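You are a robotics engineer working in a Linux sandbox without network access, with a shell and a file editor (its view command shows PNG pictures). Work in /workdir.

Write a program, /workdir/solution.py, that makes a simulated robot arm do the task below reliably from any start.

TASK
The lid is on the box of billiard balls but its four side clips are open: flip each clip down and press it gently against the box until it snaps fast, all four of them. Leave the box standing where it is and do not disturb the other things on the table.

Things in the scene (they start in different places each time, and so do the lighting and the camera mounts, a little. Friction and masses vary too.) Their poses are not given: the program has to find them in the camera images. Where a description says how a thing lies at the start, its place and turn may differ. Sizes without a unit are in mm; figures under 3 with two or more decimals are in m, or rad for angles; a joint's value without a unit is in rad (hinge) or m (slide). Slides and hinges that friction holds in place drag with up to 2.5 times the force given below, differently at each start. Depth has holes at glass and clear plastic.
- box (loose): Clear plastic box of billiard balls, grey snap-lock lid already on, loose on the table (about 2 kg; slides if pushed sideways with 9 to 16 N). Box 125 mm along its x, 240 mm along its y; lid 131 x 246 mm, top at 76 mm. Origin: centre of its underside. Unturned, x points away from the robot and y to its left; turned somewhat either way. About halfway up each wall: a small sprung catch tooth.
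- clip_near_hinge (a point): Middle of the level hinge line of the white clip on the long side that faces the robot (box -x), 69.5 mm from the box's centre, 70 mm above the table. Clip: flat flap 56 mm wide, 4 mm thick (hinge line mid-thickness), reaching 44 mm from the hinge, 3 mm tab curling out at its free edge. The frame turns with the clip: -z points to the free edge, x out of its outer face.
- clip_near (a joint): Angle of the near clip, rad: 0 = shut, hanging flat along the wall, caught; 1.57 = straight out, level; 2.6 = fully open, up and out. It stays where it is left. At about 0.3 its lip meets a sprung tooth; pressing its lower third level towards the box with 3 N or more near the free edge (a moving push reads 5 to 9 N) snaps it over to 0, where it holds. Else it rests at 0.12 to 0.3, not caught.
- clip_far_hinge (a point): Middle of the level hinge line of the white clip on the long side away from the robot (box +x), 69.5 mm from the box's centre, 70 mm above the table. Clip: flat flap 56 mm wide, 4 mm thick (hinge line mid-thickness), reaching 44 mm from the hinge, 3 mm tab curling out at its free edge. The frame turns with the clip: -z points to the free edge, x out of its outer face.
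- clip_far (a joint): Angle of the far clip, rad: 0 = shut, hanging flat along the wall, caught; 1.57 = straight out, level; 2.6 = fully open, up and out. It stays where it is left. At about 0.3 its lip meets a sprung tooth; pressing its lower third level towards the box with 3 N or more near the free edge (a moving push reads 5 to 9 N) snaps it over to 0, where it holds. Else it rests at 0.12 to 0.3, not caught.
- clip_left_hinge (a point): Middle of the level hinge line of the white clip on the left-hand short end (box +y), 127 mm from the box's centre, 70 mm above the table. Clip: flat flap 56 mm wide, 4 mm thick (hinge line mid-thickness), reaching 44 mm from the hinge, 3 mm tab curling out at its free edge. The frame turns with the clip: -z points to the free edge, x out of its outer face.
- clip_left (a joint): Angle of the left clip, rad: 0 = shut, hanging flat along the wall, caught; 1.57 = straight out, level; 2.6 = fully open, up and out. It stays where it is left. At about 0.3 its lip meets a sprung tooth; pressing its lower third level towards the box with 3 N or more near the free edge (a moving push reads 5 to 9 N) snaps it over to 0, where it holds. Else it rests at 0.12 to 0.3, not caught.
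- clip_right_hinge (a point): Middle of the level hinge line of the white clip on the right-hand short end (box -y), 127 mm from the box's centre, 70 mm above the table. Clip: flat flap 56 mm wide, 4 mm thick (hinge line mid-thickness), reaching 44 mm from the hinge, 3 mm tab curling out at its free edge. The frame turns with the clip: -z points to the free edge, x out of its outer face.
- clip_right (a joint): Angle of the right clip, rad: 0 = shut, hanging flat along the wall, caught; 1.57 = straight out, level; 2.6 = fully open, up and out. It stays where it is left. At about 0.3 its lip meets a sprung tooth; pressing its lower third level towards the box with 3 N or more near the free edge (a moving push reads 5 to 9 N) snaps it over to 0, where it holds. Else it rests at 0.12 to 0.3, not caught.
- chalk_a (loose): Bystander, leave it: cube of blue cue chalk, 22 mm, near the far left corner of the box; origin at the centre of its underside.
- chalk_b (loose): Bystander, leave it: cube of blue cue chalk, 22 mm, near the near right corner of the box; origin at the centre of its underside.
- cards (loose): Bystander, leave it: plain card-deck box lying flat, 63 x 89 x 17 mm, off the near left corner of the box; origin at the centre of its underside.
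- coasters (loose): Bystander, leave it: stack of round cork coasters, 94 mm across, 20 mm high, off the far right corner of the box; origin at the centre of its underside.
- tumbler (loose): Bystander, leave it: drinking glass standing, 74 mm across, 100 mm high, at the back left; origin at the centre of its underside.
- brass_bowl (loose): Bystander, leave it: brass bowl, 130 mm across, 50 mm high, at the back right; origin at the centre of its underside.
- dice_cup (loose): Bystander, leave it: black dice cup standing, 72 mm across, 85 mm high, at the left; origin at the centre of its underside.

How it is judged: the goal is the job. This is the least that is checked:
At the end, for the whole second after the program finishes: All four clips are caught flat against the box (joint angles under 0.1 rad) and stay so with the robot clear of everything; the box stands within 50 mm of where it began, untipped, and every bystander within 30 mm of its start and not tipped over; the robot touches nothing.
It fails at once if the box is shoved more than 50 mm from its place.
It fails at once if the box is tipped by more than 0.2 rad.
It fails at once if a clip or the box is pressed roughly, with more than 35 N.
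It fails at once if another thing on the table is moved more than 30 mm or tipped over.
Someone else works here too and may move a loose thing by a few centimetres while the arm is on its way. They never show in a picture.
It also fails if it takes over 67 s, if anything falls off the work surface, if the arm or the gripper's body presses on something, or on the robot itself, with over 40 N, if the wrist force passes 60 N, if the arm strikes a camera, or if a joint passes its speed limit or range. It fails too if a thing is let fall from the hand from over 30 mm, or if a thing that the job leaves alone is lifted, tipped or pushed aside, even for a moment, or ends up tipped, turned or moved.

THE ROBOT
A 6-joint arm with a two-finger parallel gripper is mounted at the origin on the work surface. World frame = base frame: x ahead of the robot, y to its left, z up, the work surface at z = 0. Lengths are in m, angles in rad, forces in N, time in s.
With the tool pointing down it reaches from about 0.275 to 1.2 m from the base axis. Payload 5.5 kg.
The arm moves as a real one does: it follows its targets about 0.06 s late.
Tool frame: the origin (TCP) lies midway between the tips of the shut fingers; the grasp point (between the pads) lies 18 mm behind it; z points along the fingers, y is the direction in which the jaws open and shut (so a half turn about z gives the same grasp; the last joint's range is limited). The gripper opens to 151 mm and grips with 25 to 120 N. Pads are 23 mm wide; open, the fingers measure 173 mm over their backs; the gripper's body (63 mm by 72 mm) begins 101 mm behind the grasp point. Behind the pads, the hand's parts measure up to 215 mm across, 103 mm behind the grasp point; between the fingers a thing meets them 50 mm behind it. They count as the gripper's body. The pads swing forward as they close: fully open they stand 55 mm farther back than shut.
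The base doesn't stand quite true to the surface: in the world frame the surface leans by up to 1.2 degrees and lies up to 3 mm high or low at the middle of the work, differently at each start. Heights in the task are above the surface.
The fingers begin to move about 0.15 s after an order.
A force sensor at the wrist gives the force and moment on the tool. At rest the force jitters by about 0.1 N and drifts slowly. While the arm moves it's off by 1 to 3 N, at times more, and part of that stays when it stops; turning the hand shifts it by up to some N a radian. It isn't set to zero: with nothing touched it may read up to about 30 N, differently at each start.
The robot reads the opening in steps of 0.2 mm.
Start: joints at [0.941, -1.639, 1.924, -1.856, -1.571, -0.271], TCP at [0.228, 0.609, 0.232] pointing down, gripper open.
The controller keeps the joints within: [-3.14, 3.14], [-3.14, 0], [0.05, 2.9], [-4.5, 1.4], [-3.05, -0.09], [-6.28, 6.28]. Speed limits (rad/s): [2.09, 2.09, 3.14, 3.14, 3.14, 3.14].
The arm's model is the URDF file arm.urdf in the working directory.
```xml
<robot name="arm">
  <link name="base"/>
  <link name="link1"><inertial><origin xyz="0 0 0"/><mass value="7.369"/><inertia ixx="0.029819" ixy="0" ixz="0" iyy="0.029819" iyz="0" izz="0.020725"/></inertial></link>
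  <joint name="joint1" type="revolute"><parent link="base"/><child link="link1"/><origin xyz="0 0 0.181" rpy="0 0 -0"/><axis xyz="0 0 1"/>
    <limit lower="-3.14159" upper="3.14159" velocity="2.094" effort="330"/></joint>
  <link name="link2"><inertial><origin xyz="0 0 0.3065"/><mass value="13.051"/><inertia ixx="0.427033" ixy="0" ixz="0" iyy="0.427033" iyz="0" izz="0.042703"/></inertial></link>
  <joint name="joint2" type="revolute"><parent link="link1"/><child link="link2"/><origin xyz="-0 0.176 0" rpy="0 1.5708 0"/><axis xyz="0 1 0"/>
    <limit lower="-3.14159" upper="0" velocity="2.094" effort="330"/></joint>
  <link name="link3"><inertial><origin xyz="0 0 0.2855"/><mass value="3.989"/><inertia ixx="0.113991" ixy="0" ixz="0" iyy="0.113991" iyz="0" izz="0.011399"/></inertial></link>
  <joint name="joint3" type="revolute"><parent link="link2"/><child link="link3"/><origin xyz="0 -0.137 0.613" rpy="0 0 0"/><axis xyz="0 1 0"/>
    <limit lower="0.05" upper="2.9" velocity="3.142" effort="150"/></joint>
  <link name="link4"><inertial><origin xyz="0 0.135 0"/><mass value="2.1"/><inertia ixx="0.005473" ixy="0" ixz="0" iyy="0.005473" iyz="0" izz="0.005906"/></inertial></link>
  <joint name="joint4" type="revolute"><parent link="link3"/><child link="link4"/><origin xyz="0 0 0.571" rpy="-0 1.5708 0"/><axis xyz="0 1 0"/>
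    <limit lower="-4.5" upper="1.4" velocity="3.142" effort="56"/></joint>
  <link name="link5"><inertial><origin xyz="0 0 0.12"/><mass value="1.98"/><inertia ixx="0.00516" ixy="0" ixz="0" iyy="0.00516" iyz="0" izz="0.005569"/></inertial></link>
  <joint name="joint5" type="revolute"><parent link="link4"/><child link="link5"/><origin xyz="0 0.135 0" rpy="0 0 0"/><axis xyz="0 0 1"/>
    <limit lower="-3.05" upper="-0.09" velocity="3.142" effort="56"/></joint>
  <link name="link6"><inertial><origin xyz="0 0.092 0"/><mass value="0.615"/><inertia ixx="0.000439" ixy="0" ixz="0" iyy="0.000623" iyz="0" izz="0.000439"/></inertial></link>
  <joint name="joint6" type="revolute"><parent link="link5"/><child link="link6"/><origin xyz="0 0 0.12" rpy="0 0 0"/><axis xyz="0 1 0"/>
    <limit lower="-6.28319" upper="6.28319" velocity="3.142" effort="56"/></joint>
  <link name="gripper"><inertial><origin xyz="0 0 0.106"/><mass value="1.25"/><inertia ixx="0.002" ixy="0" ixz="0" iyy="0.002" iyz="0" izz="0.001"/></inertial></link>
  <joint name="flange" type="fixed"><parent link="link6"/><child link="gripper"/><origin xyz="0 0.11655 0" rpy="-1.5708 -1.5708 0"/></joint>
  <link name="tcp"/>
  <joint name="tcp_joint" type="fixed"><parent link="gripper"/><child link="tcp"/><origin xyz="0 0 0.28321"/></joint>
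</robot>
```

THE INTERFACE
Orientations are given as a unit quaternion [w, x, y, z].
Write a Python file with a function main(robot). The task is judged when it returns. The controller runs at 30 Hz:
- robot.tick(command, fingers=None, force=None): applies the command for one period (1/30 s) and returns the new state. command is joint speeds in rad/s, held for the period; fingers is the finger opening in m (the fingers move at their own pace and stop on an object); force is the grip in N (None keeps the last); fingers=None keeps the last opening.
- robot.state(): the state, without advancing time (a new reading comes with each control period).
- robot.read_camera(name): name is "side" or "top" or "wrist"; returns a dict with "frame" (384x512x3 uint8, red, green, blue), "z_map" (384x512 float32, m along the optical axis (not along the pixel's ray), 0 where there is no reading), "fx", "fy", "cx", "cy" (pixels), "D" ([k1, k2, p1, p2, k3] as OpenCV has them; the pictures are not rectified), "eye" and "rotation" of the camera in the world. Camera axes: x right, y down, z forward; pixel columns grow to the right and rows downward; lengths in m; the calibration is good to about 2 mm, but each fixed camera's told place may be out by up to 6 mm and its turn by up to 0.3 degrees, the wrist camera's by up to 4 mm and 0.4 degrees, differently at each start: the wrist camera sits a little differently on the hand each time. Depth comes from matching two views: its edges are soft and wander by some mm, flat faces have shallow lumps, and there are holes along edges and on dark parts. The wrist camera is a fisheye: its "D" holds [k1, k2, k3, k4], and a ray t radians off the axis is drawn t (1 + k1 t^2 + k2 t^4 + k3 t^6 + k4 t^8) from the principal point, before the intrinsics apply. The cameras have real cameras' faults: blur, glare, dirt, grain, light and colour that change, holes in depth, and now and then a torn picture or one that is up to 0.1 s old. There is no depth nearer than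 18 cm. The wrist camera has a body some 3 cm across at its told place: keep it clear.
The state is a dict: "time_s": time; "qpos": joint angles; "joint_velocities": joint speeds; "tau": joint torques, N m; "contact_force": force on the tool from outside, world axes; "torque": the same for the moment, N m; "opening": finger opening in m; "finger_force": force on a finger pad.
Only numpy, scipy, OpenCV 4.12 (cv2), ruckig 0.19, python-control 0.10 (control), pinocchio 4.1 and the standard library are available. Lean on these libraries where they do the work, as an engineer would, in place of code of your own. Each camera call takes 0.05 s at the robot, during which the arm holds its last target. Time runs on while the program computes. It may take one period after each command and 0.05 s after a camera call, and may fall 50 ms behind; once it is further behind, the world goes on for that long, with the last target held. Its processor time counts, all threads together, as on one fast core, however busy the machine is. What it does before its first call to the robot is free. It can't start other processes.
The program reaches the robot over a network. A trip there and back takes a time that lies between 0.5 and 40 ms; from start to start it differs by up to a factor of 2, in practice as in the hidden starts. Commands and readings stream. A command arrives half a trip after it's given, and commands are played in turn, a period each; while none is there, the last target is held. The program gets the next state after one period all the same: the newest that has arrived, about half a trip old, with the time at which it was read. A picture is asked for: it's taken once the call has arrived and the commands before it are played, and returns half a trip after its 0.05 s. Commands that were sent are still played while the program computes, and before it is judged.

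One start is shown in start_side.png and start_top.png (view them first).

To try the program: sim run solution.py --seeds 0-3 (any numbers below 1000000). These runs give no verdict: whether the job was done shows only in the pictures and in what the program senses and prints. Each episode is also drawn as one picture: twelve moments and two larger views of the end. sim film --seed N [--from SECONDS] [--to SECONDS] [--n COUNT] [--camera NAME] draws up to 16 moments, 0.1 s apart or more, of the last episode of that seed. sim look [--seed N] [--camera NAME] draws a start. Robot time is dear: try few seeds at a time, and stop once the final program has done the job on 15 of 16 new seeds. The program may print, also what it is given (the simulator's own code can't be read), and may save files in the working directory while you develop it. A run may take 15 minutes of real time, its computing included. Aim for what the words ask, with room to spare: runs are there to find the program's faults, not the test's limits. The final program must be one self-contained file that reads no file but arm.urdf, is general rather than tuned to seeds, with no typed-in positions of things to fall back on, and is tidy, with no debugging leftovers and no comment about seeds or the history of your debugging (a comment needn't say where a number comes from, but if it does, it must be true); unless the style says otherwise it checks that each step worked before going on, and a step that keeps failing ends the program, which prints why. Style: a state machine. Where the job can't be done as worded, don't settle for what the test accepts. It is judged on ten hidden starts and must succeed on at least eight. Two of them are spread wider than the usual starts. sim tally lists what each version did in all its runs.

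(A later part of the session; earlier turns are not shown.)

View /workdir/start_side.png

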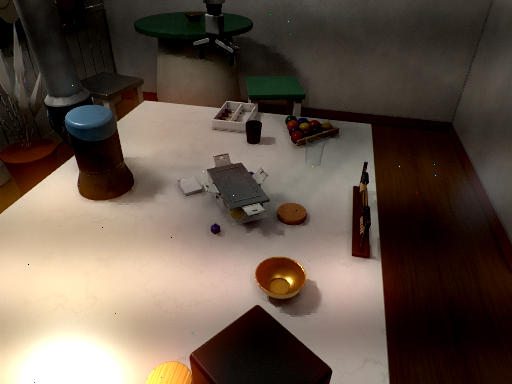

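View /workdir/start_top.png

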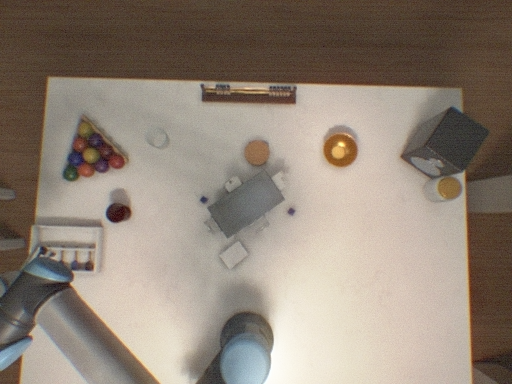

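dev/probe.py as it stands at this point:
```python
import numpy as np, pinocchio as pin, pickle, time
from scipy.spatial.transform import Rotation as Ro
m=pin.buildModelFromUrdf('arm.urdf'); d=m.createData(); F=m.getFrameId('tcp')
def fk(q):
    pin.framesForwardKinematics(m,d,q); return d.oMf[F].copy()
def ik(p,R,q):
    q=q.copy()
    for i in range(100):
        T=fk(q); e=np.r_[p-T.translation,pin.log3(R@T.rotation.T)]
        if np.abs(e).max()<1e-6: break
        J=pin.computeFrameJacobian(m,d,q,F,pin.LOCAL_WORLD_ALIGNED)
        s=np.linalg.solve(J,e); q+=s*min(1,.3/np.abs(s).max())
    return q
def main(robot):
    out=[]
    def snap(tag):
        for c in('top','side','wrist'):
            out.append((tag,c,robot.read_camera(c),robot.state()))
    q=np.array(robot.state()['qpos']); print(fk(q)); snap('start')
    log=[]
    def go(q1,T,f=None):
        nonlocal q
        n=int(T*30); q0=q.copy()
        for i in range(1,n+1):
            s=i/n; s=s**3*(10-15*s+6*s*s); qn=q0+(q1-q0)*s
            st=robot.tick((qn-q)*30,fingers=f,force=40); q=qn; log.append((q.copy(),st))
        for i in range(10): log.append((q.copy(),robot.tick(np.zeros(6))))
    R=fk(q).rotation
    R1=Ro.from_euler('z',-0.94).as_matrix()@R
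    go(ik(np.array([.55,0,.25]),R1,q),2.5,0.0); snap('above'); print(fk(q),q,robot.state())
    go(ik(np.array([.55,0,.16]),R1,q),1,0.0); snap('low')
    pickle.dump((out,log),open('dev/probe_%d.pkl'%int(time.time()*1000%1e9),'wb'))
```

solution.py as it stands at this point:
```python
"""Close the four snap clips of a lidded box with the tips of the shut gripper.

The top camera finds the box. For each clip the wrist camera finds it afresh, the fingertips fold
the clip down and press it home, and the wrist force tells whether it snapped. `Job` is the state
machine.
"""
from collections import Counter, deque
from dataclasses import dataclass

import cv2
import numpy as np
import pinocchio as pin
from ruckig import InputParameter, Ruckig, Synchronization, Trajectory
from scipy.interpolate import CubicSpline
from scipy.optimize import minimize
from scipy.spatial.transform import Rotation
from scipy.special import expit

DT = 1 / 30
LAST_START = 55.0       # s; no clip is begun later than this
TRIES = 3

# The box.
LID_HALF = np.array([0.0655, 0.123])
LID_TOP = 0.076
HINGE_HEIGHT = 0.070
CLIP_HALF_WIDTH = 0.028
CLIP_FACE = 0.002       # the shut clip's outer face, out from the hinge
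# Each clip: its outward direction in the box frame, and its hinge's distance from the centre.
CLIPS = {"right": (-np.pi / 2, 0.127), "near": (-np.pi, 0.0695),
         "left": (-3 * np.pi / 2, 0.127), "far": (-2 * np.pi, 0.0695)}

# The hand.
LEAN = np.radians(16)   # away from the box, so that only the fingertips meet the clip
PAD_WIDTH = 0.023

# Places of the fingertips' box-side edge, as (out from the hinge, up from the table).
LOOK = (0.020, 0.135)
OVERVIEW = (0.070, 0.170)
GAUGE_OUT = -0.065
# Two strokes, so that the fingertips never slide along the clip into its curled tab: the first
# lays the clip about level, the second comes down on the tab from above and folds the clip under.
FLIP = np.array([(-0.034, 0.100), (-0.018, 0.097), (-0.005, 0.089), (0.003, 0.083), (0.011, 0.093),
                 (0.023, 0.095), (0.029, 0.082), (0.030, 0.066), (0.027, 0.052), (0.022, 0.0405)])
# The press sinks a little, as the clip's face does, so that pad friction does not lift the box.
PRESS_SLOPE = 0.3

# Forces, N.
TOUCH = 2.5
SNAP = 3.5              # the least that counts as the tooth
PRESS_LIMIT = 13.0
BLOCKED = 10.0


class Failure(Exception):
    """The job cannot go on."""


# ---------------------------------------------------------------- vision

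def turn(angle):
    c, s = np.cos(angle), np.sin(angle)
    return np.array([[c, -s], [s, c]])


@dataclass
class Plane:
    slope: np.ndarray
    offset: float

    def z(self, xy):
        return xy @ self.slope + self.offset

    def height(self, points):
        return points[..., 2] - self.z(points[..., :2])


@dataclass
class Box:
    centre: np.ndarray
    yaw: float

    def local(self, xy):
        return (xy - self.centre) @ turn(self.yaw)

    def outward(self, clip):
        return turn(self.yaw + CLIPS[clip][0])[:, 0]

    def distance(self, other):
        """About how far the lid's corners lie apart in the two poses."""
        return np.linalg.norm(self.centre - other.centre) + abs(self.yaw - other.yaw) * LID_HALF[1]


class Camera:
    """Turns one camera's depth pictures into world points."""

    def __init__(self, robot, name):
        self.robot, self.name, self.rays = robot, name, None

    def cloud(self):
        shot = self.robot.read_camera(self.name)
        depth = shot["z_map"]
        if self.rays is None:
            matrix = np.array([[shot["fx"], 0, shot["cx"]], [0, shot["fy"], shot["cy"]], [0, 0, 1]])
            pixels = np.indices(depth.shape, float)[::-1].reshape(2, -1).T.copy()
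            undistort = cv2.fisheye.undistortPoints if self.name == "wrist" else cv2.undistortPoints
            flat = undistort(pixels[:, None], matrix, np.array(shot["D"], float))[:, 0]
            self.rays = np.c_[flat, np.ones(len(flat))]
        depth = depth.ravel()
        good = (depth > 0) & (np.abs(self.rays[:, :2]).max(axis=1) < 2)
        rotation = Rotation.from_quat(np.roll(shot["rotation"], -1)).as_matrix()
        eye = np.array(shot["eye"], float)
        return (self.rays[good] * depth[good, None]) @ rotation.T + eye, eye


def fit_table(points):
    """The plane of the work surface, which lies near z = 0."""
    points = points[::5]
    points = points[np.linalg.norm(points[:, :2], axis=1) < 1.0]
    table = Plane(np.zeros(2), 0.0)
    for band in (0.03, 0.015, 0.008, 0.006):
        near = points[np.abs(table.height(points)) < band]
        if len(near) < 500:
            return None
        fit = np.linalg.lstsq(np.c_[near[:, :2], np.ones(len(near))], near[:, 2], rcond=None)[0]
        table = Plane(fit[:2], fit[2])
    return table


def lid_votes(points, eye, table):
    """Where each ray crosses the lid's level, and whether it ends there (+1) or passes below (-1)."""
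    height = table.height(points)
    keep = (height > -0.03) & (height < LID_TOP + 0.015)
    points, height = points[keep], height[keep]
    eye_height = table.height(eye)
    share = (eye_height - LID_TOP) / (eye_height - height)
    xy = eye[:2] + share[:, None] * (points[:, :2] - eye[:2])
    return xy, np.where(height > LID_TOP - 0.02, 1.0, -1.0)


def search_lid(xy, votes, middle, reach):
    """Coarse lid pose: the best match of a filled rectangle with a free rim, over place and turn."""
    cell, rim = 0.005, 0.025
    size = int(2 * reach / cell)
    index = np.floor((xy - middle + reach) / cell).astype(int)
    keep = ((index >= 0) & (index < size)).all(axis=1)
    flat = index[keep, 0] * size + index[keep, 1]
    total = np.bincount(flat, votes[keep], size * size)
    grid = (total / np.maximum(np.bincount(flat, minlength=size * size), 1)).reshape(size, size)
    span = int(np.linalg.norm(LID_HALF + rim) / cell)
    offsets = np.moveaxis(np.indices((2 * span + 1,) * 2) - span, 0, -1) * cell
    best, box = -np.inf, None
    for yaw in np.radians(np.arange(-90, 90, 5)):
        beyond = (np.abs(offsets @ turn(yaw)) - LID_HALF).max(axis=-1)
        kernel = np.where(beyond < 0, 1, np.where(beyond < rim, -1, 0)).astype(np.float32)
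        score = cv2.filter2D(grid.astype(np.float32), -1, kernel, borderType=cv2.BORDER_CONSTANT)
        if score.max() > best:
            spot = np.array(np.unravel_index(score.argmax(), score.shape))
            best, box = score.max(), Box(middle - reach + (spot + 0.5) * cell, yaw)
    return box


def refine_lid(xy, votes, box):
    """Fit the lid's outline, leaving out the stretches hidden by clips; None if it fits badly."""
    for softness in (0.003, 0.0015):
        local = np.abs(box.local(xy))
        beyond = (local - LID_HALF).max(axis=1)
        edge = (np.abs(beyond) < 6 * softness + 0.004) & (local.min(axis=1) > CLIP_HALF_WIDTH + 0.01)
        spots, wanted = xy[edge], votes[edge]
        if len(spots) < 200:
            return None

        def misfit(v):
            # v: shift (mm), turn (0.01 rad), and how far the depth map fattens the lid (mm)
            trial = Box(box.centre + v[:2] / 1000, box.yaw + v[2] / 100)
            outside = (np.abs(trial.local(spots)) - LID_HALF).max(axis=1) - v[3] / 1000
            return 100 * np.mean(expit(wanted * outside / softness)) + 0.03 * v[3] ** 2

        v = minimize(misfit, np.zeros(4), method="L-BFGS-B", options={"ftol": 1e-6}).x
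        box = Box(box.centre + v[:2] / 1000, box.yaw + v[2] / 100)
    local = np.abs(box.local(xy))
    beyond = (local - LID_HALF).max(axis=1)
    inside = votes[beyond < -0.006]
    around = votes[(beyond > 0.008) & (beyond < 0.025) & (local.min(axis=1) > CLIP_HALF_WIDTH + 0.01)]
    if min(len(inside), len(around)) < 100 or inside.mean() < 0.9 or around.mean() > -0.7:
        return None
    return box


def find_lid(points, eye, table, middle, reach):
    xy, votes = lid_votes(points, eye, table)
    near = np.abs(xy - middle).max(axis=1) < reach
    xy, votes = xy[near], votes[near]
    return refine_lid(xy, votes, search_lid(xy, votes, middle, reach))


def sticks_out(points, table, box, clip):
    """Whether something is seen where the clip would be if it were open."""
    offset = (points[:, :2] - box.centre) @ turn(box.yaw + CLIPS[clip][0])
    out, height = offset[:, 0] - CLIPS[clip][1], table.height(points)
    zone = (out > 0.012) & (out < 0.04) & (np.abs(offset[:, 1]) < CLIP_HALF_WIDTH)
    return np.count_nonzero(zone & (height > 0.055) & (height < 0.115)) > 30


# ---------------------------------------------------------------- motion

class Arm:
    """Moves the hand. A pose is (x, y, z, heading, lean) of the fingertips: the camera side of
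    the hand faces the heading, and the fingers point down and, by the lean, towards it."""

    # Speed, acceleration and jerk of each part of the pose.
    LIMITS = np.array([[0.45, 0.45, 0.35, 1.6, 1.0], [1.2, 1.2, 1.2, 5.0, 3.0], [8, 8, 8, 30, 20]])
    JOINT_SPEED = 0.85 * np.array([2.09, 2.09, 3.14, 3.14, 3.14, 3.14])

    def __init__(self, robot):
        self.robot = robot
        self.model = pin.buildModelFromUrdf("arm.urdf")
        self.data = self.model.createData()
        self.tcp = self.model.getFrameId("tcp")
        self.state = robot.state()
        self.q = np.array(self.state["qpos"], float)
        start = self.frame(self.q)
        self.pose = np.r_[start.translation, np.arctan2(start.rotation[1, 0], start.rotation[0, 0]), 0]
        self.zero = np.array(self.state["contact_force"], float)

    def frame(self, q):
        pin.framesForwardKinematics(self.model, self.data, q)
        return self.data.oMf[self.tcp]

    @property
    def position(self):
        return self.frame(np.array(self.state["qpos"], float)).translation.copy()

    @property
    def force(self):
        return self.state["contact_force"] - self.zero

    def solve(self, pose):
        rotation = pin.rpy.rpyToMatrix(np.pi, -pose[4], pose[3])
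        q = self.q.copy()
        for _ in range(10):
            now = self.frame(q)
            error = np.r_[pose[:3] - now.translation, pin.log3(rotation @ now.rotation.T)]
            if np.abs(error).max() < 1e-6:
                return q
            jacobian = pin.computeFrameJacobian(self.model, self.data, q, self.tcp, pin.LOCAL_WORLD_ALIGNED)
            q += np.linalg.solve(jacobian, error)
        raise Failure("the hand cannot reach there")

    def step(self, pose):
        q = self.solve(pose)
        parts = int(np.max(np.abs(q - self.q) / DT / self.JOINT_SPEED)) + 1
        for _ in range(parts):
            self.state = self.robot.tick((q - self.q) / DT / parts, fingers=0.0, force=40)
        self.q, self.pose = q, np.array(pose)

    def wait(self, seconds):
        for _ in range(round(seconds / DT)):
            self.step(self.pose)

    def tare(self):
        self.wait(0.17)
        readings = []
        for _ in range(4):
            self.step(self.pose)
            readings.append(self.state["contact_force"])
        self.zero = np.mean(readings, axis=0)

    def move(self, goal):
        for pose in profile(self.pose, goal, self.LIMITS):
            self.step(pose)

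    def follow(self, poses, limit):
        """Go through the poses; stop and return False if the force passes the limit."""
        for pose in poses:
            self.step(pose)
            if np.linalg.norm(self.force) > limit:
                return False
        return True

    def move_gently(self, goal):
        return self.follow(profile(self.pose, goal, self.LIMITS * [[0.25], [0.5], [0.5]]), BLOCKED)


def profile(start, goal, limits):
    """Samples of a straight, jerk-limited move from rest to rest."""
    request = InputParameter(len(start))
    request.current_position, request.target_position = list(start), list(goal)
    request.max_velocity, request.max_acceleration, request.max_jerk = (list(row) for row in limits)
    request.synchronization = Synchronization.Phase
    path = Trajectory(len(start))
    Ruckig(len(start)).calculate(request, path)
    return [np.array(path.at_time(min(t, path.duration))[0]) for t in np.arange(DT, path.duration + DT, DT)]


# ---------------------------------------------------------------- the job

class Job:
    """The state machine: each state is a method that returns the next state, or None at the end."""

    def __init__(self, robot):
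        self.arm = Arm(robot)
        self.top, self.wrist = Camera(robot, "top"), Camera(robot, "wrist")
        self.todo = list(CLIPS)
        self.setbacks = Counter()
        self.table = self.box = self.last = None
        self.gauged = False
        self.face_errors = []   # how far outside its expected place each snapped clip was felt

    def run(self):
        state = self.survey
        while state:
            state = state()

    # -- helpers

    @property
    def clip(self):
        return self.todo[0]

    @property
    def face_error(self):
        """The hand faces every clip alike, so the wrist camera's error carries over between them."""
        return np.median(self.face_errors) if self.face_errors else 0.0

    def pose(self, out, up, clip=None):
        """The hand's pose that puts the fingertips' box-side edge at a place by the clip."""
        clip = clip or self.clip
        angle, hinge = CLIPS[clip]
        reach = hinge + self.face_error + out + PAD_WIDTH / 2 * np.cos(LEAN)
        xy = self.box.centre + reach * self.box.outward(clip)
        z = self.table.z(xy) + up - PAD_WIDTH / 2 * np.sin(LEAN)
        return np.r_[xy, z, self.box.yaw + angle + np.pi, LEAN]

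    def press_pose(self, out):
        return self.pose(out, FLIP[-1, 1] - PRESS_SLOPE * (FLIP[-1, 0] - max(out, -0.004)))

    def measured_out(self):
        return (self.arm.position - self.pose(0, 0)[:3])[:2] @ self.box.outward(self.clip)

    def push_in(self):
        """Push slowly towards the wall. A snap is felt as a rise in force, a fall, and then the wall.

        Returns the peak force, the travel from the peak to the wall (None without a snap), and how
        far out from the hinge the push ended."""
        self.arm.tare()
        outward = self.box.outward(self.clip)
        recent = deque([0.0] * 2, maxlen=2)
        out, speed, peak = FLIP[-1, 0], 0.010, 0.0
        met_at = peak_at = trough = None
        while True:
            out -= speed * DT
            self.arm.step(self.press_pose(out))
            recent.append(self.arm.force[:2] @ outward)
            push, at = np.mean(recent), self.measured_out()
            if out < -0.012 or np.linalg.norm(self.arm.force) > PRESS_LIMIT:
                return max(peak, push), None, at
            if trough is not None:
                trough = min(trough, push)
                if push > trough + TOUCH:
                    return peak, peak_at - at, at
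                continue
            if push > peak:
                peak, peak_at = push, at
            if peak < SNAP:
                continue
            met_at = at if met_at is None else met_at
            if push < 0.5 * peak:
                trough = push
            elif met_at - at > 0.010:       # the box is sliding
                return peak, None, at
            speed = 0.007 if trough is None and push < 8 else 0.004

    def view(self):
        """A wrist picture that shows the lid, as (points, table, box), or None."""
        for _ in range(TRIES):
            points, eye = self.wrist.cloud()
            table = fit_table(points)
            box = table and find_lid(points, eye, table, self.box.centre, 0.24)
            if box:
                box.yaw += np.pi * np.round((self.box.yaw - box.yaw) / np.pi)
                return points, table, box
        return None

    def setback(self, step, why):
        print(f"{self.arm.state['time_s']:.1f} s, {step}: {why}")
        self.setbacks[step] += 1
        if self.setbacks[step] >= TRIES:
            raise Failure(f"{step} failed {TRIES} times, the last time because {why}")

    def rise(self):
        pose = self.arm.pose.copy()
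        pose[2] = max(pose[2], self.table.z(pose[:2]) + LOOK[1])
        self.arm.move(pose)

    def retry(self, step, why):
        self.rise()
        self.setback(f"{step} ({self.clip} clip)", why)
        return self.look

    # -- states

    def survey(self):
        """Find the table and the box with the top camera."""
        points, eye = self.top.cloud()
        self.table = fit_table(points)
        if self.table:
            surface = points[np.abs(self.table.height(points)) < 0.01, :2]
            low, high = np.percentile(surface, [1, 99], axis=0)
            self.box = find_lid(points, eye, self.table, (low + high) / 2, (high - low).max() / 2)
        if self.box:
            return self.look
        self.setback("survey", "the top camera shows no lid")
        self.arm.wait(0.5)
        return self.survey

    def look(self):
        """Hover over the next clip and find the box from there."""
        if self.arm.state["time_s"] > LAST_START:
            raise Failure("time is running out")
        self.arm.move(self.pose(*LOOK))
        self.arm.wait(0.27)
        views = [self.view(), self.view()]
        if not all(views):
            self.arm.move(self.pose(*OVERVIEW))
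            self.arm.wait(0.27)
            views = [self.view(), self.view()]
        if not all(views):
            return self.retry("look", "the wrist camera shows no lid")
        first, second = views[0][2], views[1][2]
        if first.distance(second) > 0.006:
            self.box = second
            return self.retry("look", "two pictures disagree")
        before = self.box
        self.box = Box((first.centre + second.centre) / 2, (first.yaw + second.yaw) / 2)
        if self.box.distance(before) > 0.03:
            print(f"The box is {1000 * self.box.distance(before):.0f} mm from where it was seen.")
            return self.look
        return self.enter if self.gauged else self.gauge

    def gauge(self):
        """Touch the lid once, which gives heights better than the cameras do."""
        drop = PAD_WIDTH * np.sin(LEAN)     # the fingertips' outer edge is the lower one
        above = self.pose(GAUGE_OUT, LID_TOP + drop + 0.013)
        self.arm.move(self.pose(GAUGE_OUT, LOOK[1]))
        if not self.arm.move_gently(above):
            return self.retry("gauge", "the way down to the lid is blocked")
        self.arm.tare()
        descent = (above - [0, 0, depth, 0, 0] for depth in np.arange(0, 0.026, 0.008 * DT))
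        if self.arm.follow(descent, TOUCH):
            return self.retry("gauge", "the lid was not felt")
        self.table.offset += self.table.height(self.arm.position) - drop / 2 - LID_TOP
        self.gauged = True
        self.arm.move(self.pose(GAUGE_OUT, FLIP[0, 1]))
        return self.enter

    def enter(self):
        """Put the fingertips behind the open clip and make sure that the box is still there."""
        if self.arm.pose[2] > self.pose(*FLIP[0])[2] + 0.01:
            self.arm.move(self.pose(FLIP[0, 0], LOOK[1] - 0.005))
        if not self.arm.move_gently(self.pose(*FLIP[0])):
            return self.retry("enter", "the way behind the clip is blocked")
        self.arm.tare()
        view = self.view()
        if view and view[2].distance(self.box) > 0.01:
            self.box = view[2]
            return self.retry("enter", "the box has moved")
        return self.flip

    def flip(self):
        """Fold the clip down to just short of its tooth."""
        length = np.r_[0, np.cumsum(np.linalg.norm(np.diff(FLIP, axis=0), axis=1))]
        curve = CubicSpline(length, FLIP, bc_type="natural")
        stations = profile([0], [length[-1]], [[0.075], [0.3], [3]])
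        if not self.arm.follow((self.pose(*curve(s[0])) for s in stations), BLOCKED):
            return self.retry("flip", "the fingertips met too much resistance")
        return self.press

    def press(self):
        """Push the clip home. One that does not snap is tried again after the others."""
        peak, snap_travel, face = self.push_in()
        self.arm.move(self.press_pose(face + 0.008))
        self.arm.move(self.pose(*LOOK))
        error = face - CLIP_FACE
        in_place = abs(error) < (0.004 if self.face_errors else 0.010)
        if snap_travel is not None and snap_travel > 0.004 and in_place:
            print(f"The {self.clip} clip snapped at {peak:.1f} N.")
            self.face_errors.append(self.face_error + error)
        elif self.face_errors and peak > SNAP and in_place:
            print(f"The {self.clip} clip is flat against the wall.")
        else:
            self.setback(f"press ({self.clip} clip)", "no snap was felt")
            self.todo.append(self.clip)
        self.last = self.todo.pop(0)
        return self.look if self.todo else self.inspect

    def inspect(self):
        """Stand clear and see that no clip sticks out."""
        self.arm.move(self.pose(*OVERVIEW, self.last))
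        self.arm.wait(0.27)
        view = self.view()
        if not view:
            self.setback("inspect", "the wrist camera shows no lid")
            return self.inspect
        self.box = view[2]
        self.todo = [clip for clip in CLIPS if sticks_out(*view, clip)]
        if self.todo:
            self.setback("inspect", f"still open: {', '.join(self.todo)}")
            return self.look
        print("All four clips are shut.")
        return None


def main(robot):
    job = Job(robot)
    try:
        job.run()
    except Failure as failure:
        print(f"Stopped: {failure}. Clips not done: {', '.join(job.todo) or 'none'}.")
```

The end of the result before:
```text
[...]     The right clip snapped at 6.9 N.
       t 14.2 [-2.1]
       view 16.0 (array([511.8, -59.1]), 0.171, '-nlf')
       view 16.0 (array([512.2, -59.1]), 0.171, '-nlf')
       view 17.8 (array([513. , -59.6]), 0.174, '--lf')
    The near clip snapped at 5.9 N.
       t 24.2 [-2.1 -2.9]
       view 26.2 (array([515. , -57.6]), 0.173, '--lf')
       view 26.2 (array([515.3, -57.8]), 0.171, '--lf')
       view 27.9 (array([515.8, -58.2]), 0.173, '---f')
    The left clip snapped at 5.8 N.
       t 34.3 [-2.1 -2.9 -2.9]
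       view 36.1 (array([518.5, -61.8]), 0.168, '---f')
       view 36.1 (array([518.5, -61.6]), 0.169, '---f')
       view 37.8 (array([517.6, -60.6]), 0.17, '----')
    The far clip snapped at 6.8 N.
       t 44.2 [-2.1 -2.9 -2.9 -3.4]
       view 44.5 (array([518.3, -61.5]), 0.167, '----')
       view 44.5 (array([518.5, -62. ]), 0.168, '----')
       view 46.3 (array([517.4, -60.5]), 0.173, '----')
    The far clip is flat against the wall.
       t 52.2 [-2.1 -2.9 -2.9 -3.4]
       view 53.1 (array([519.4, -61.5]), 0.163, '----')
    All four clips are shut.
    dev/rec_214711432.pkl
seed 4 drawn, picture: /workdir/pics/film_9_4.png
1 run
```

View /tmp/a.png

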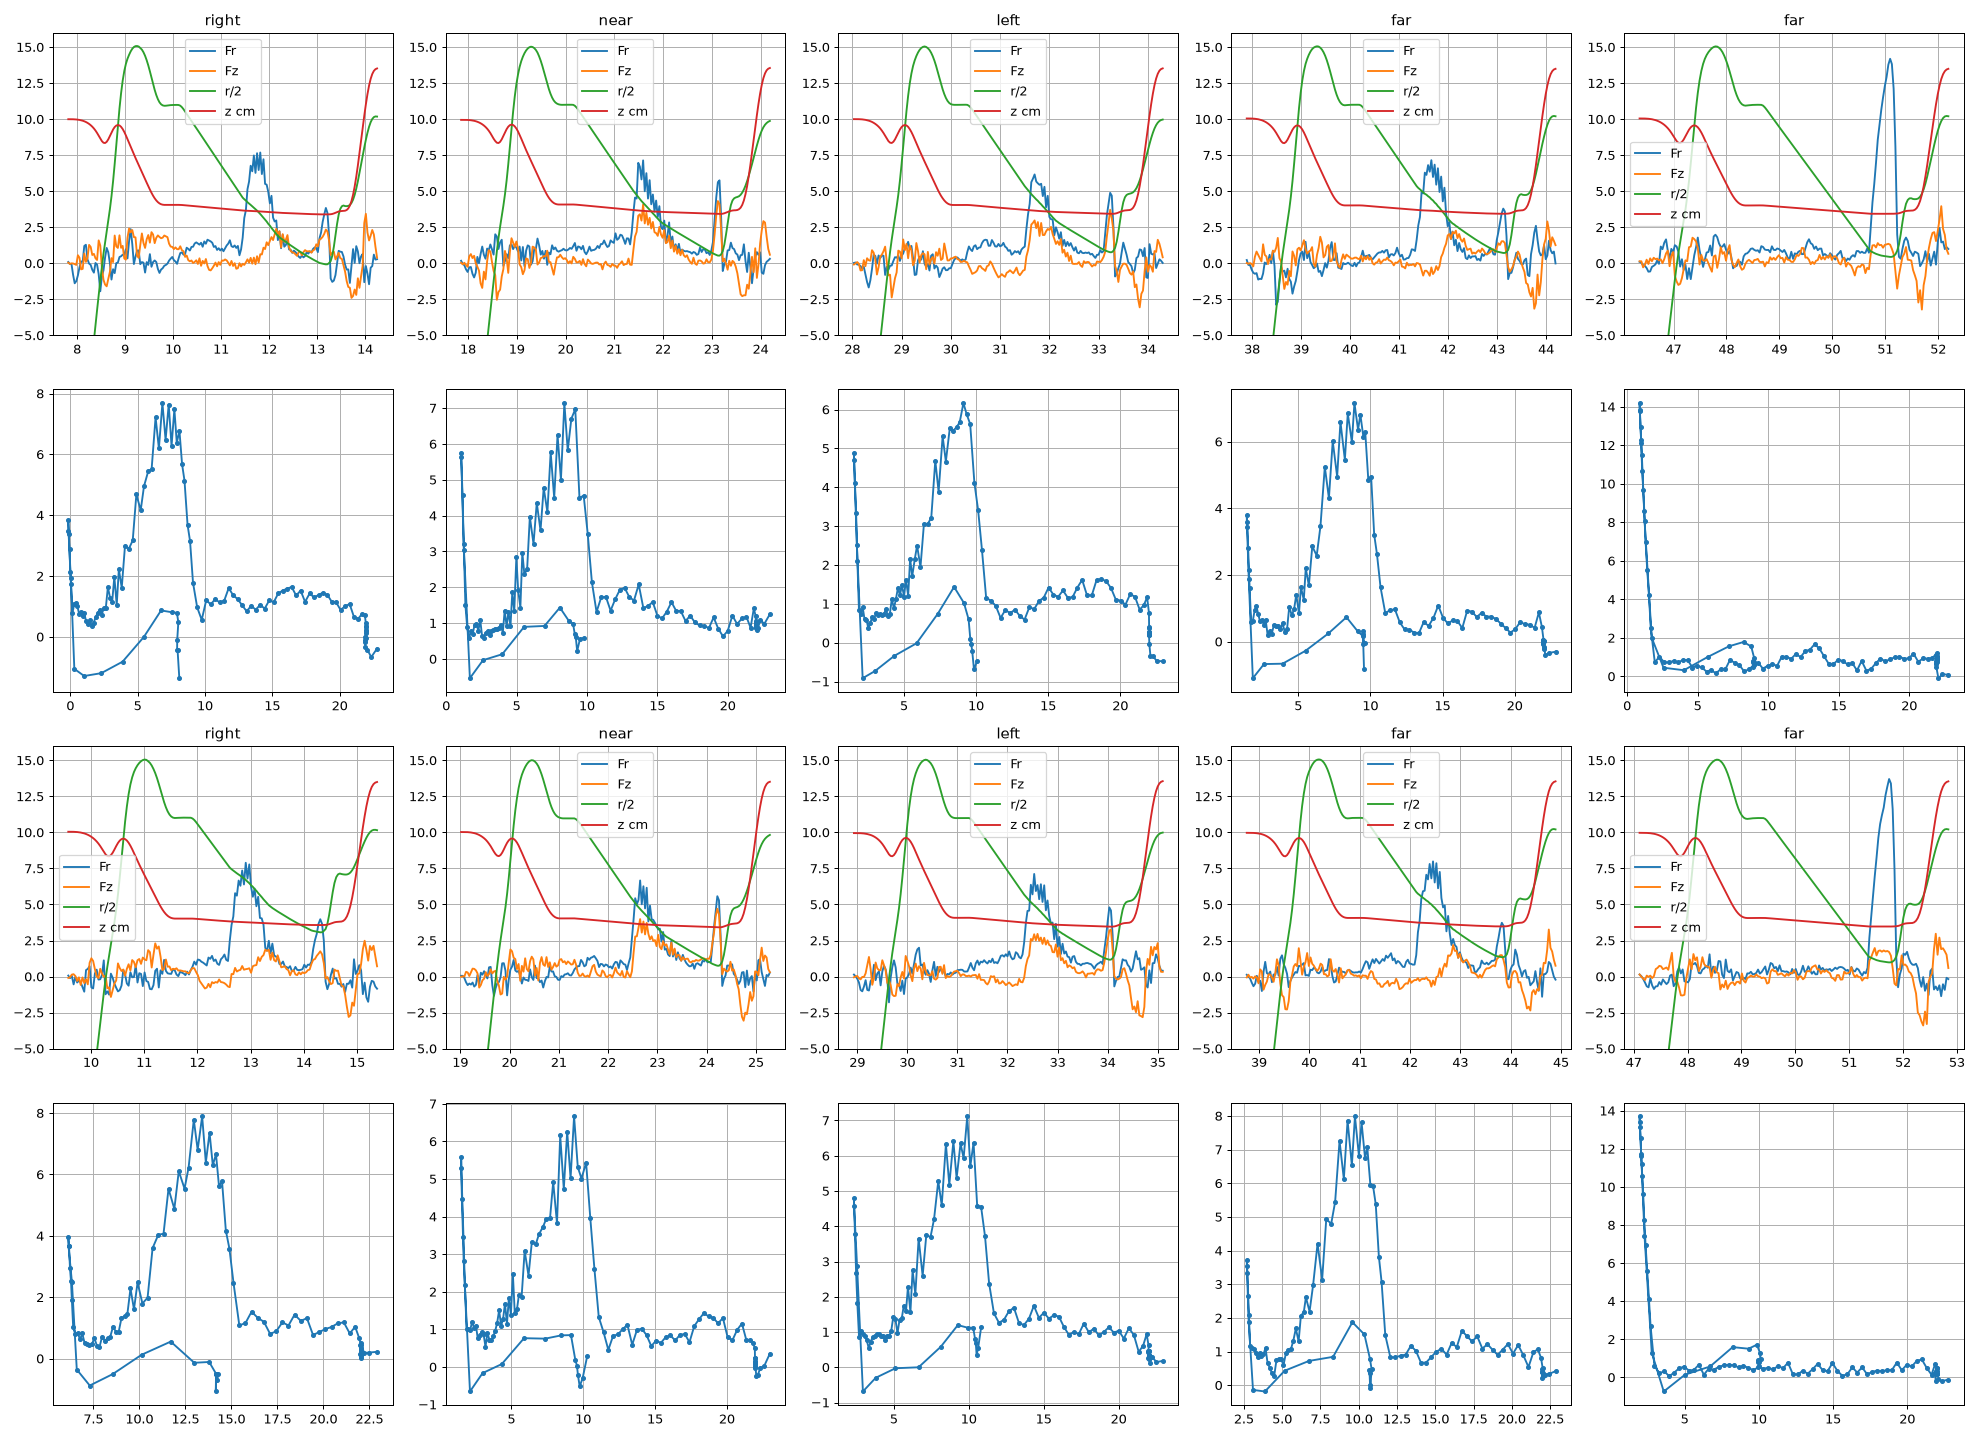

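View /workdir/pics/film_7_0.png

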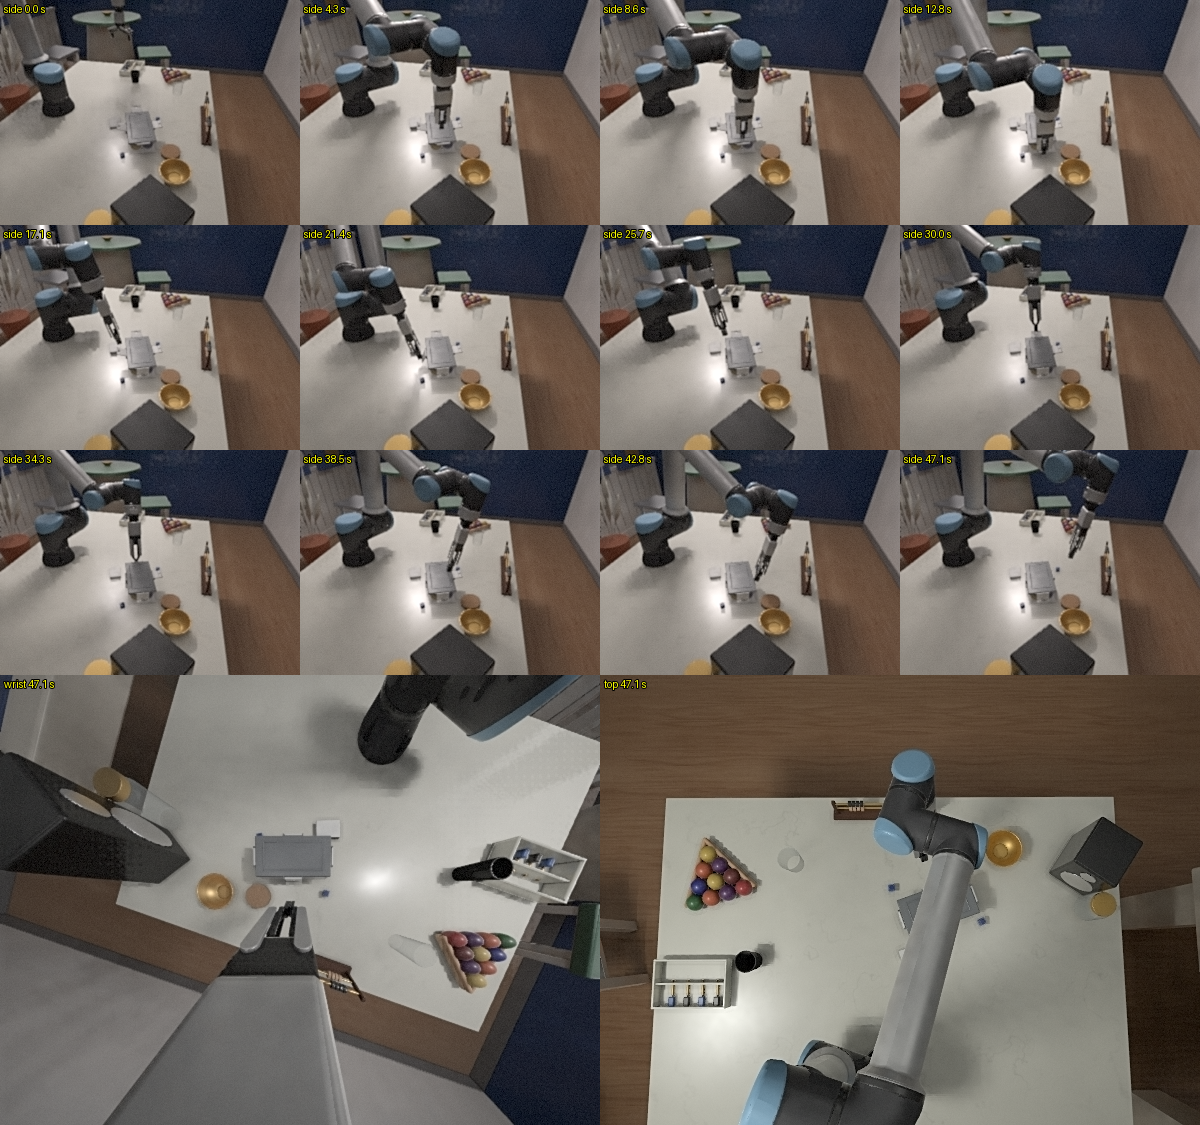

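```bash
cd /workdir; cat > dev/t2.py <<'E'
import sys,pickle,glob; sys.path.insert(0,'.'); sys.path.insert(0,'dev')
from solution import *
from probe import fk,m,d
class R:
    def __init__(s,im=None): s.im=im
    def read_camera(s,n): return s.im
    def state(s): return dict(qpos=np.array([0.941,-1.639,1.924,-1.856,-1.571,-0.271]),contact_force=np.zeros(3))
    def tick(s,v,**k): s.v.append(np.abs(v)/[2.09,2.09,3.14,3.14,3.14,3.14]); return s.state()
for f in sorted(glob.glob('dev/rec_*.pkl'))[3:]:
    log,ims,marks=pickle.load(open(f,'rb'))
    L=log[:marks[0][1]]; P=np.array([fk(s['qpos']).translation for s in L]); i=P[:,2].argmin()
    F=np.array([s['contact_force'] for s in L]); 
    r=[]
    for n,_,im in ims[:2]:
        T=fit_table(Camera(R(im),n).cloud()[0]); r.append(round(1e3*(T.height(P[i])-PAD_WIDTH/2*np.sin(LEAN)-LID_TOP),1))
    print(r,np.linalg.norm(F[i-30:i+1]-F[i-30:i-8].mean(0),axis=1).round(1))
    j=Job(R()); out=[]
    for n,_,im in [x for x in ims if x[0]=='wrist'][-1:]+[ims[1]]:
        Pt,e=Camera(R(im),n).cloud(); T=fit_table(Pt); b=find_lid(Pt,e,T,P[i,:2]+[0,.06],.24)
        for c in CLIPS:
            o=(Pt[:,:2]-b.centre)@turn(b.yaw+CLIPS[c][0]); h=T.height(Pt); u=o[:,0]-CLIPS[c][1]
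            out.append(int(np.sum((u>.012)&(u<.04)&(abs(o[:,1])<.028)&(h>.055)&(h<.115))))
    print('   clip counts end/start',out)
def seg(a,b,c,e):
    t=np.linspace(0,1,15)[:,None]; return np.linalg.norm((a+t*(b-a))[:,None]-(c+t*(e-c))[None],axis=2).min()
for x in (.44,.48,.52,.68):
  Q=[];V=[];cl=[]
  for y in (-.28,0,.28):
    for yaw in (-.8,0,.8):
        r=R(); r.v=V; j=Job(r); j.table=Plane(np.zeros(2),0); j.box=Box(np.array([x,y]),yaw)
        for c in CLIPS:
            for p in (LOOK,FLIP[0],FLIP[7],FLIP[-1],(0,.034),LOOK):
                j.arm.move(j.pose(*p,c)); q=j.arm.q; Q.append(q); T=fk(q)
                o=[d.oMi[k] for k in range(1,7)]
                ua=(o[1].translation,o[1].act(np.array([0,0,.613]))); fa=(o[2].translation,o[3].translation)
                hand=(o[5].translation,T.translation); cam=T.act(np.array([.085,.024,-.223]))
                cl.append([seg(*ua,*hand),seg(*ua,o[3].translation,o[4].translation),seg(np.zeros(3),np.array([0,0,.25]),*hand),seg(*fa,cam,cam),seg(*ua,cam,cam)])
  print(x,np.min(Q,0).round(2),np.max(Q,0).round(2),np.max(V,0).round(2),np.min(cl,0).round(3))
E
python dev/t2.py
```

```text
[np.float64(5.2), np.float64(-0.2)] [ 0.4  0.4  0.3  0.2  0.3  0.5  0.2  0.2  0.3  0.4  0.5  0.   0.2  0.3
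  0.4  0.4  0.2  0.1  0.5  0.5  0.3  0.3  0.3  0.5  0.4  0.7  0.7  1.4
  5.4 10.4 11.1]
   clip counts end/start [0, 1, 0, 0, 58, 208, 87, 207]
[np.float64(-1.1), np.float64(-1.9)] [0.6 0.3 0.2 0.1 0.5 0.4 0.2 0.2 0.5 0.2 0.4 0.2 0.2 0.2 0.3 0.2 0.2 0.4
 0.4 0.2 0.3 0.2 0.5 0.3 0.3 0.3 0.2 0.4 2.9 7.3 8.1]
   clip counts end/start [0, 1, 0, 0, 127, 165, 138, 186]
[np.float64(-3.9), np.float64(-1.2)] [ 0.4  0.3  0.3  0.6  0.6  0.5  0.3  0.3  0.2  0.2  0.4  0.2  0.4  0.4
  0.2  0.4  0.6  0.6  0.5  0.2  0.4  0.4  0.2  0.2  0.2  0.4  0.4  2.6
  7.  11.4 11.8]
   clip counts end/start [0, 1, 0, 0, 202, 154, 125, 176]
[np.float64(9.0), np.float64(2.3)] [1.1 1.  0.4 0.3 0.2 0.5 0.2 0.2 0.2 0.3 0.1 0.1 0.3 0.4 0.4 0.3 0.4 0.3
 0.3 0.3 0.1 0.4 0.5 0.2 0.4 0.3 0.7 0.7 2.7 6.6 8. ]
   clip counts end/start [0, 0, 0, 0, 90, 185, 153, 217]
0.44 [-1.43 -2.71  1.78 -2.54 -1.85 -3.23] [ 0.77 -1.28  2.78 -1.61 -1.29  3.91] [0.85 0.49 0.27 0.36 0.24 0.85] [0.184 0.204 0.265 0.168 0.272]
0.48 [-1.36 -2.47  1.71 -2.58 -1.85 -3.19] [ 0.71 -1.23  2.75 -1.69 -1.29  3.91] [0.85 0.44 0.26 0.31 0.24 0.85] [0.247 0.216 0.304 0.168 0.32 ]
0.52 [-1.29 -2.31  1.64 -2.61 -1.85 -3.16] [ 0.67 -1.18  2.72 -1.68 -1.29  3.91] [0.85 0.41 0.25 0.3  0.24 0.85] [0.299 0.235 0.342 0.168 0.368]
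0.68 [-1.04 -1.86  1.32 -2.65 -1.85 -3.04] [ 0.52 -0.98  2.49 -1.58 -1.29  3.91] [0.69 0.39 0.32 0.24 0.21 0.74] [0.465 0.346 0.496 0.168 0.548]
```

```bash
cd /workdir; python - <<'E'
s=open('solution.py').read()
def rep(a,b):
    global s
    assert s.count(a)==1,a
    s=s.replace(a,b)
rep('''    def solve(self, pose):
''','''    def solve(self, pose, q):
''')
rep('''        q = self.q.copy()
''','')
rep('''            if np.abs(error).max() < 1e-6:
                return q
''','''            if np.abs(error).max() < 1e-6:
                if np.all((q > self.model.lowerPositionLimit) & (q < self.model.upperPositionLimit)):
                    return q
                break
''')
rep('q += np.linalg.solve','q = q + np.linalg.solve')
rep('''        q = self.solve(pose)
        parts = int(np.max(np.abs(q - self.q) / DT / self.JOINT_SPEED)) + 1
        for _ in range(parts):
            self.state = self.robot.tick((q - self.q) / DT / parts, fingers=0.0, force=40)
''','''        q = self.solve(pose, self.q)
        self.state = self.robot.tick((q - self.q) / DT, fingers=0.0, force=40)
''')
rep('''    def move(self, goal):
        for pose in profile(self.pose, goal, self.LIMITS):
''','''    def move(self, goal):
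        """A straight move, slowed as a whole if a joint would turn too fast."""
        joints = [self.q]
        for pose in profile(self.pose, goal, self.LIMITS):
            joints.append(self.solve(pose, joints[-1]))
        excess = np.max(np.abs(np.diff(joints, axis=0)) / DT / self.JOINT_SPEED, initial=1.0)
        for pose in profile(self.pose, goal, self.LIMITS / excess ** np.array([[1], [2], [3]])):
''')
rep('JOINT_SPEED = 0.85 *','JOINT_SPEED = 0.75 *')
rep('''        return self.enter if self.gauged else self.gauge
''','''        if self.gauged:
            return self.enter
        self.table.offset += views[1][1].z(self.box.centre) - self.table.z(self.box.centre)
        return self.gauge
''')
rep('LID_TOP + drop + 0.013','LID_TOP + drop + 0.011')
rep('np.arange(0, 0.026, 0.008 * DT)','np.arange(0, 0.022, 0.007 * DT)')
rep('''        self.table.offset += self.table.height(self.arm.position) - drop / 2 - LID_TOP
''','''        error = self.table.height(self.arm.position) - drop / 2 - LID_TOP
        if error > 0.008:
            return self.retry("gauge", "something was felt above the lid")
        self.table.offset += error
''')
open('solution.py','w').write(s)
E
python dev/t2.py | tail -4; sim run solution.py --seeds 100-103
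```

```text
0.44 [-1.43 -2.71  1.78 -2.54 -1.85 -3.23] [ 0.77 -1.28  2.78 -1.61 -1.29  3.91] [0.75 0.49 0.23 0.36 0.21 0.75] [0.184 0.204 0.265 0.168 0.272]
0.48 [-1.36 -2.47  1.71 -2.58 -1.85 -3.19] [ 0.71 -1.23  2.75 -1.69 -1.29  3.91] [0.75 0.43 0.24 0.31 0.21 0.75] [0.247 0.216 0.304 0.168 0.32 ]
0.52 [-1.29 -2.31  1.64 -2.61 -1.85 -3.16] [ 0.67 -1.18  2.72 -1.68 -1.29  3.91] [0.75 0.38 0.25 0.3  0.22 0.75] [0.299 0.235 0.342 0.168 0.368]
0.68 [-1.04 -1.86  1.32 -2.65 -1.85 -3.04] [ 0.52 -0.98  2.49 -1.58 -1.29  3.91] [0.69 0.39 0.32 0.24 0.21 0.74] [0.465 0.346 0.496 0.168 0.548]
seed 100: ran (46.66 s, 0.41 s of it while the program computed)
  peaks (forces smoothed over 0.04 s; joint_speed as a share of its limit): {'wrist_N': 7.3, 'joint_speed': 0.74}
  printed:
    The right clip snapped at 7.1 N.
    The near clip snapped at 5.1 N.
    The left clip snapped at 5.8 N.
    The far clip snapped at 7.5 N.
    All four clips are shut.
seed 101: ran (46.52 s, 0.42 s of it while the program computed)
  peaks (forces smoothed over 0.04 s; joint_speed as a share of its limit): {'wrist_N': 8.32, 'joint_speed': 0.74}
  printed:
    The right clip snapped at 5.8 N.
    The near clip snapped at 6.2 N.
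    The left clip snapped at 5.0 N.
    The far clip snapped at 7.4 N.
    All four clips are shut.
seed 102: ran (45.33 s, 0.41 s of it while the program computed)
  peaks (forces smoothed over 0.04 s; joint_speed as a share of its limit): {'wrist_N': 8.6, 'joint_speed': 0.71}
  printed:
    The right clip snapped at 5.9 N.
    The near clip snapped at 5.4 N.
    The left clip snapped at 6.2 N.
    The far clip snapped at 6.6 N.
    All four clips are shut.
seed 103: ran (45.79 s, 0.43 s of it while the program computed)
  peaks (forces smoothed over 0.04 s; joint_speed as a share of its limit): {'wrist_N': 7.27, 'joint_speed': 0.75}
  printed:
    The right clip snapped at 6.3 N.
    The near clip snapped at 5.8 N.
    The left clip snapped at 6.9 N.
    The far clip snapped at 6.6 N.
    All four clips are shut.
seed 100 drawn, picture: /workdir/pics/film_13_100.png
seed 101 drawn, picture: /workdir/pics/film_13_101.png
seed 102 drawn, picture: /workdir/pics/film_13_102.png
seed 103 drawn, picture: /workdir/pics/film_13_103.png
4 run
```

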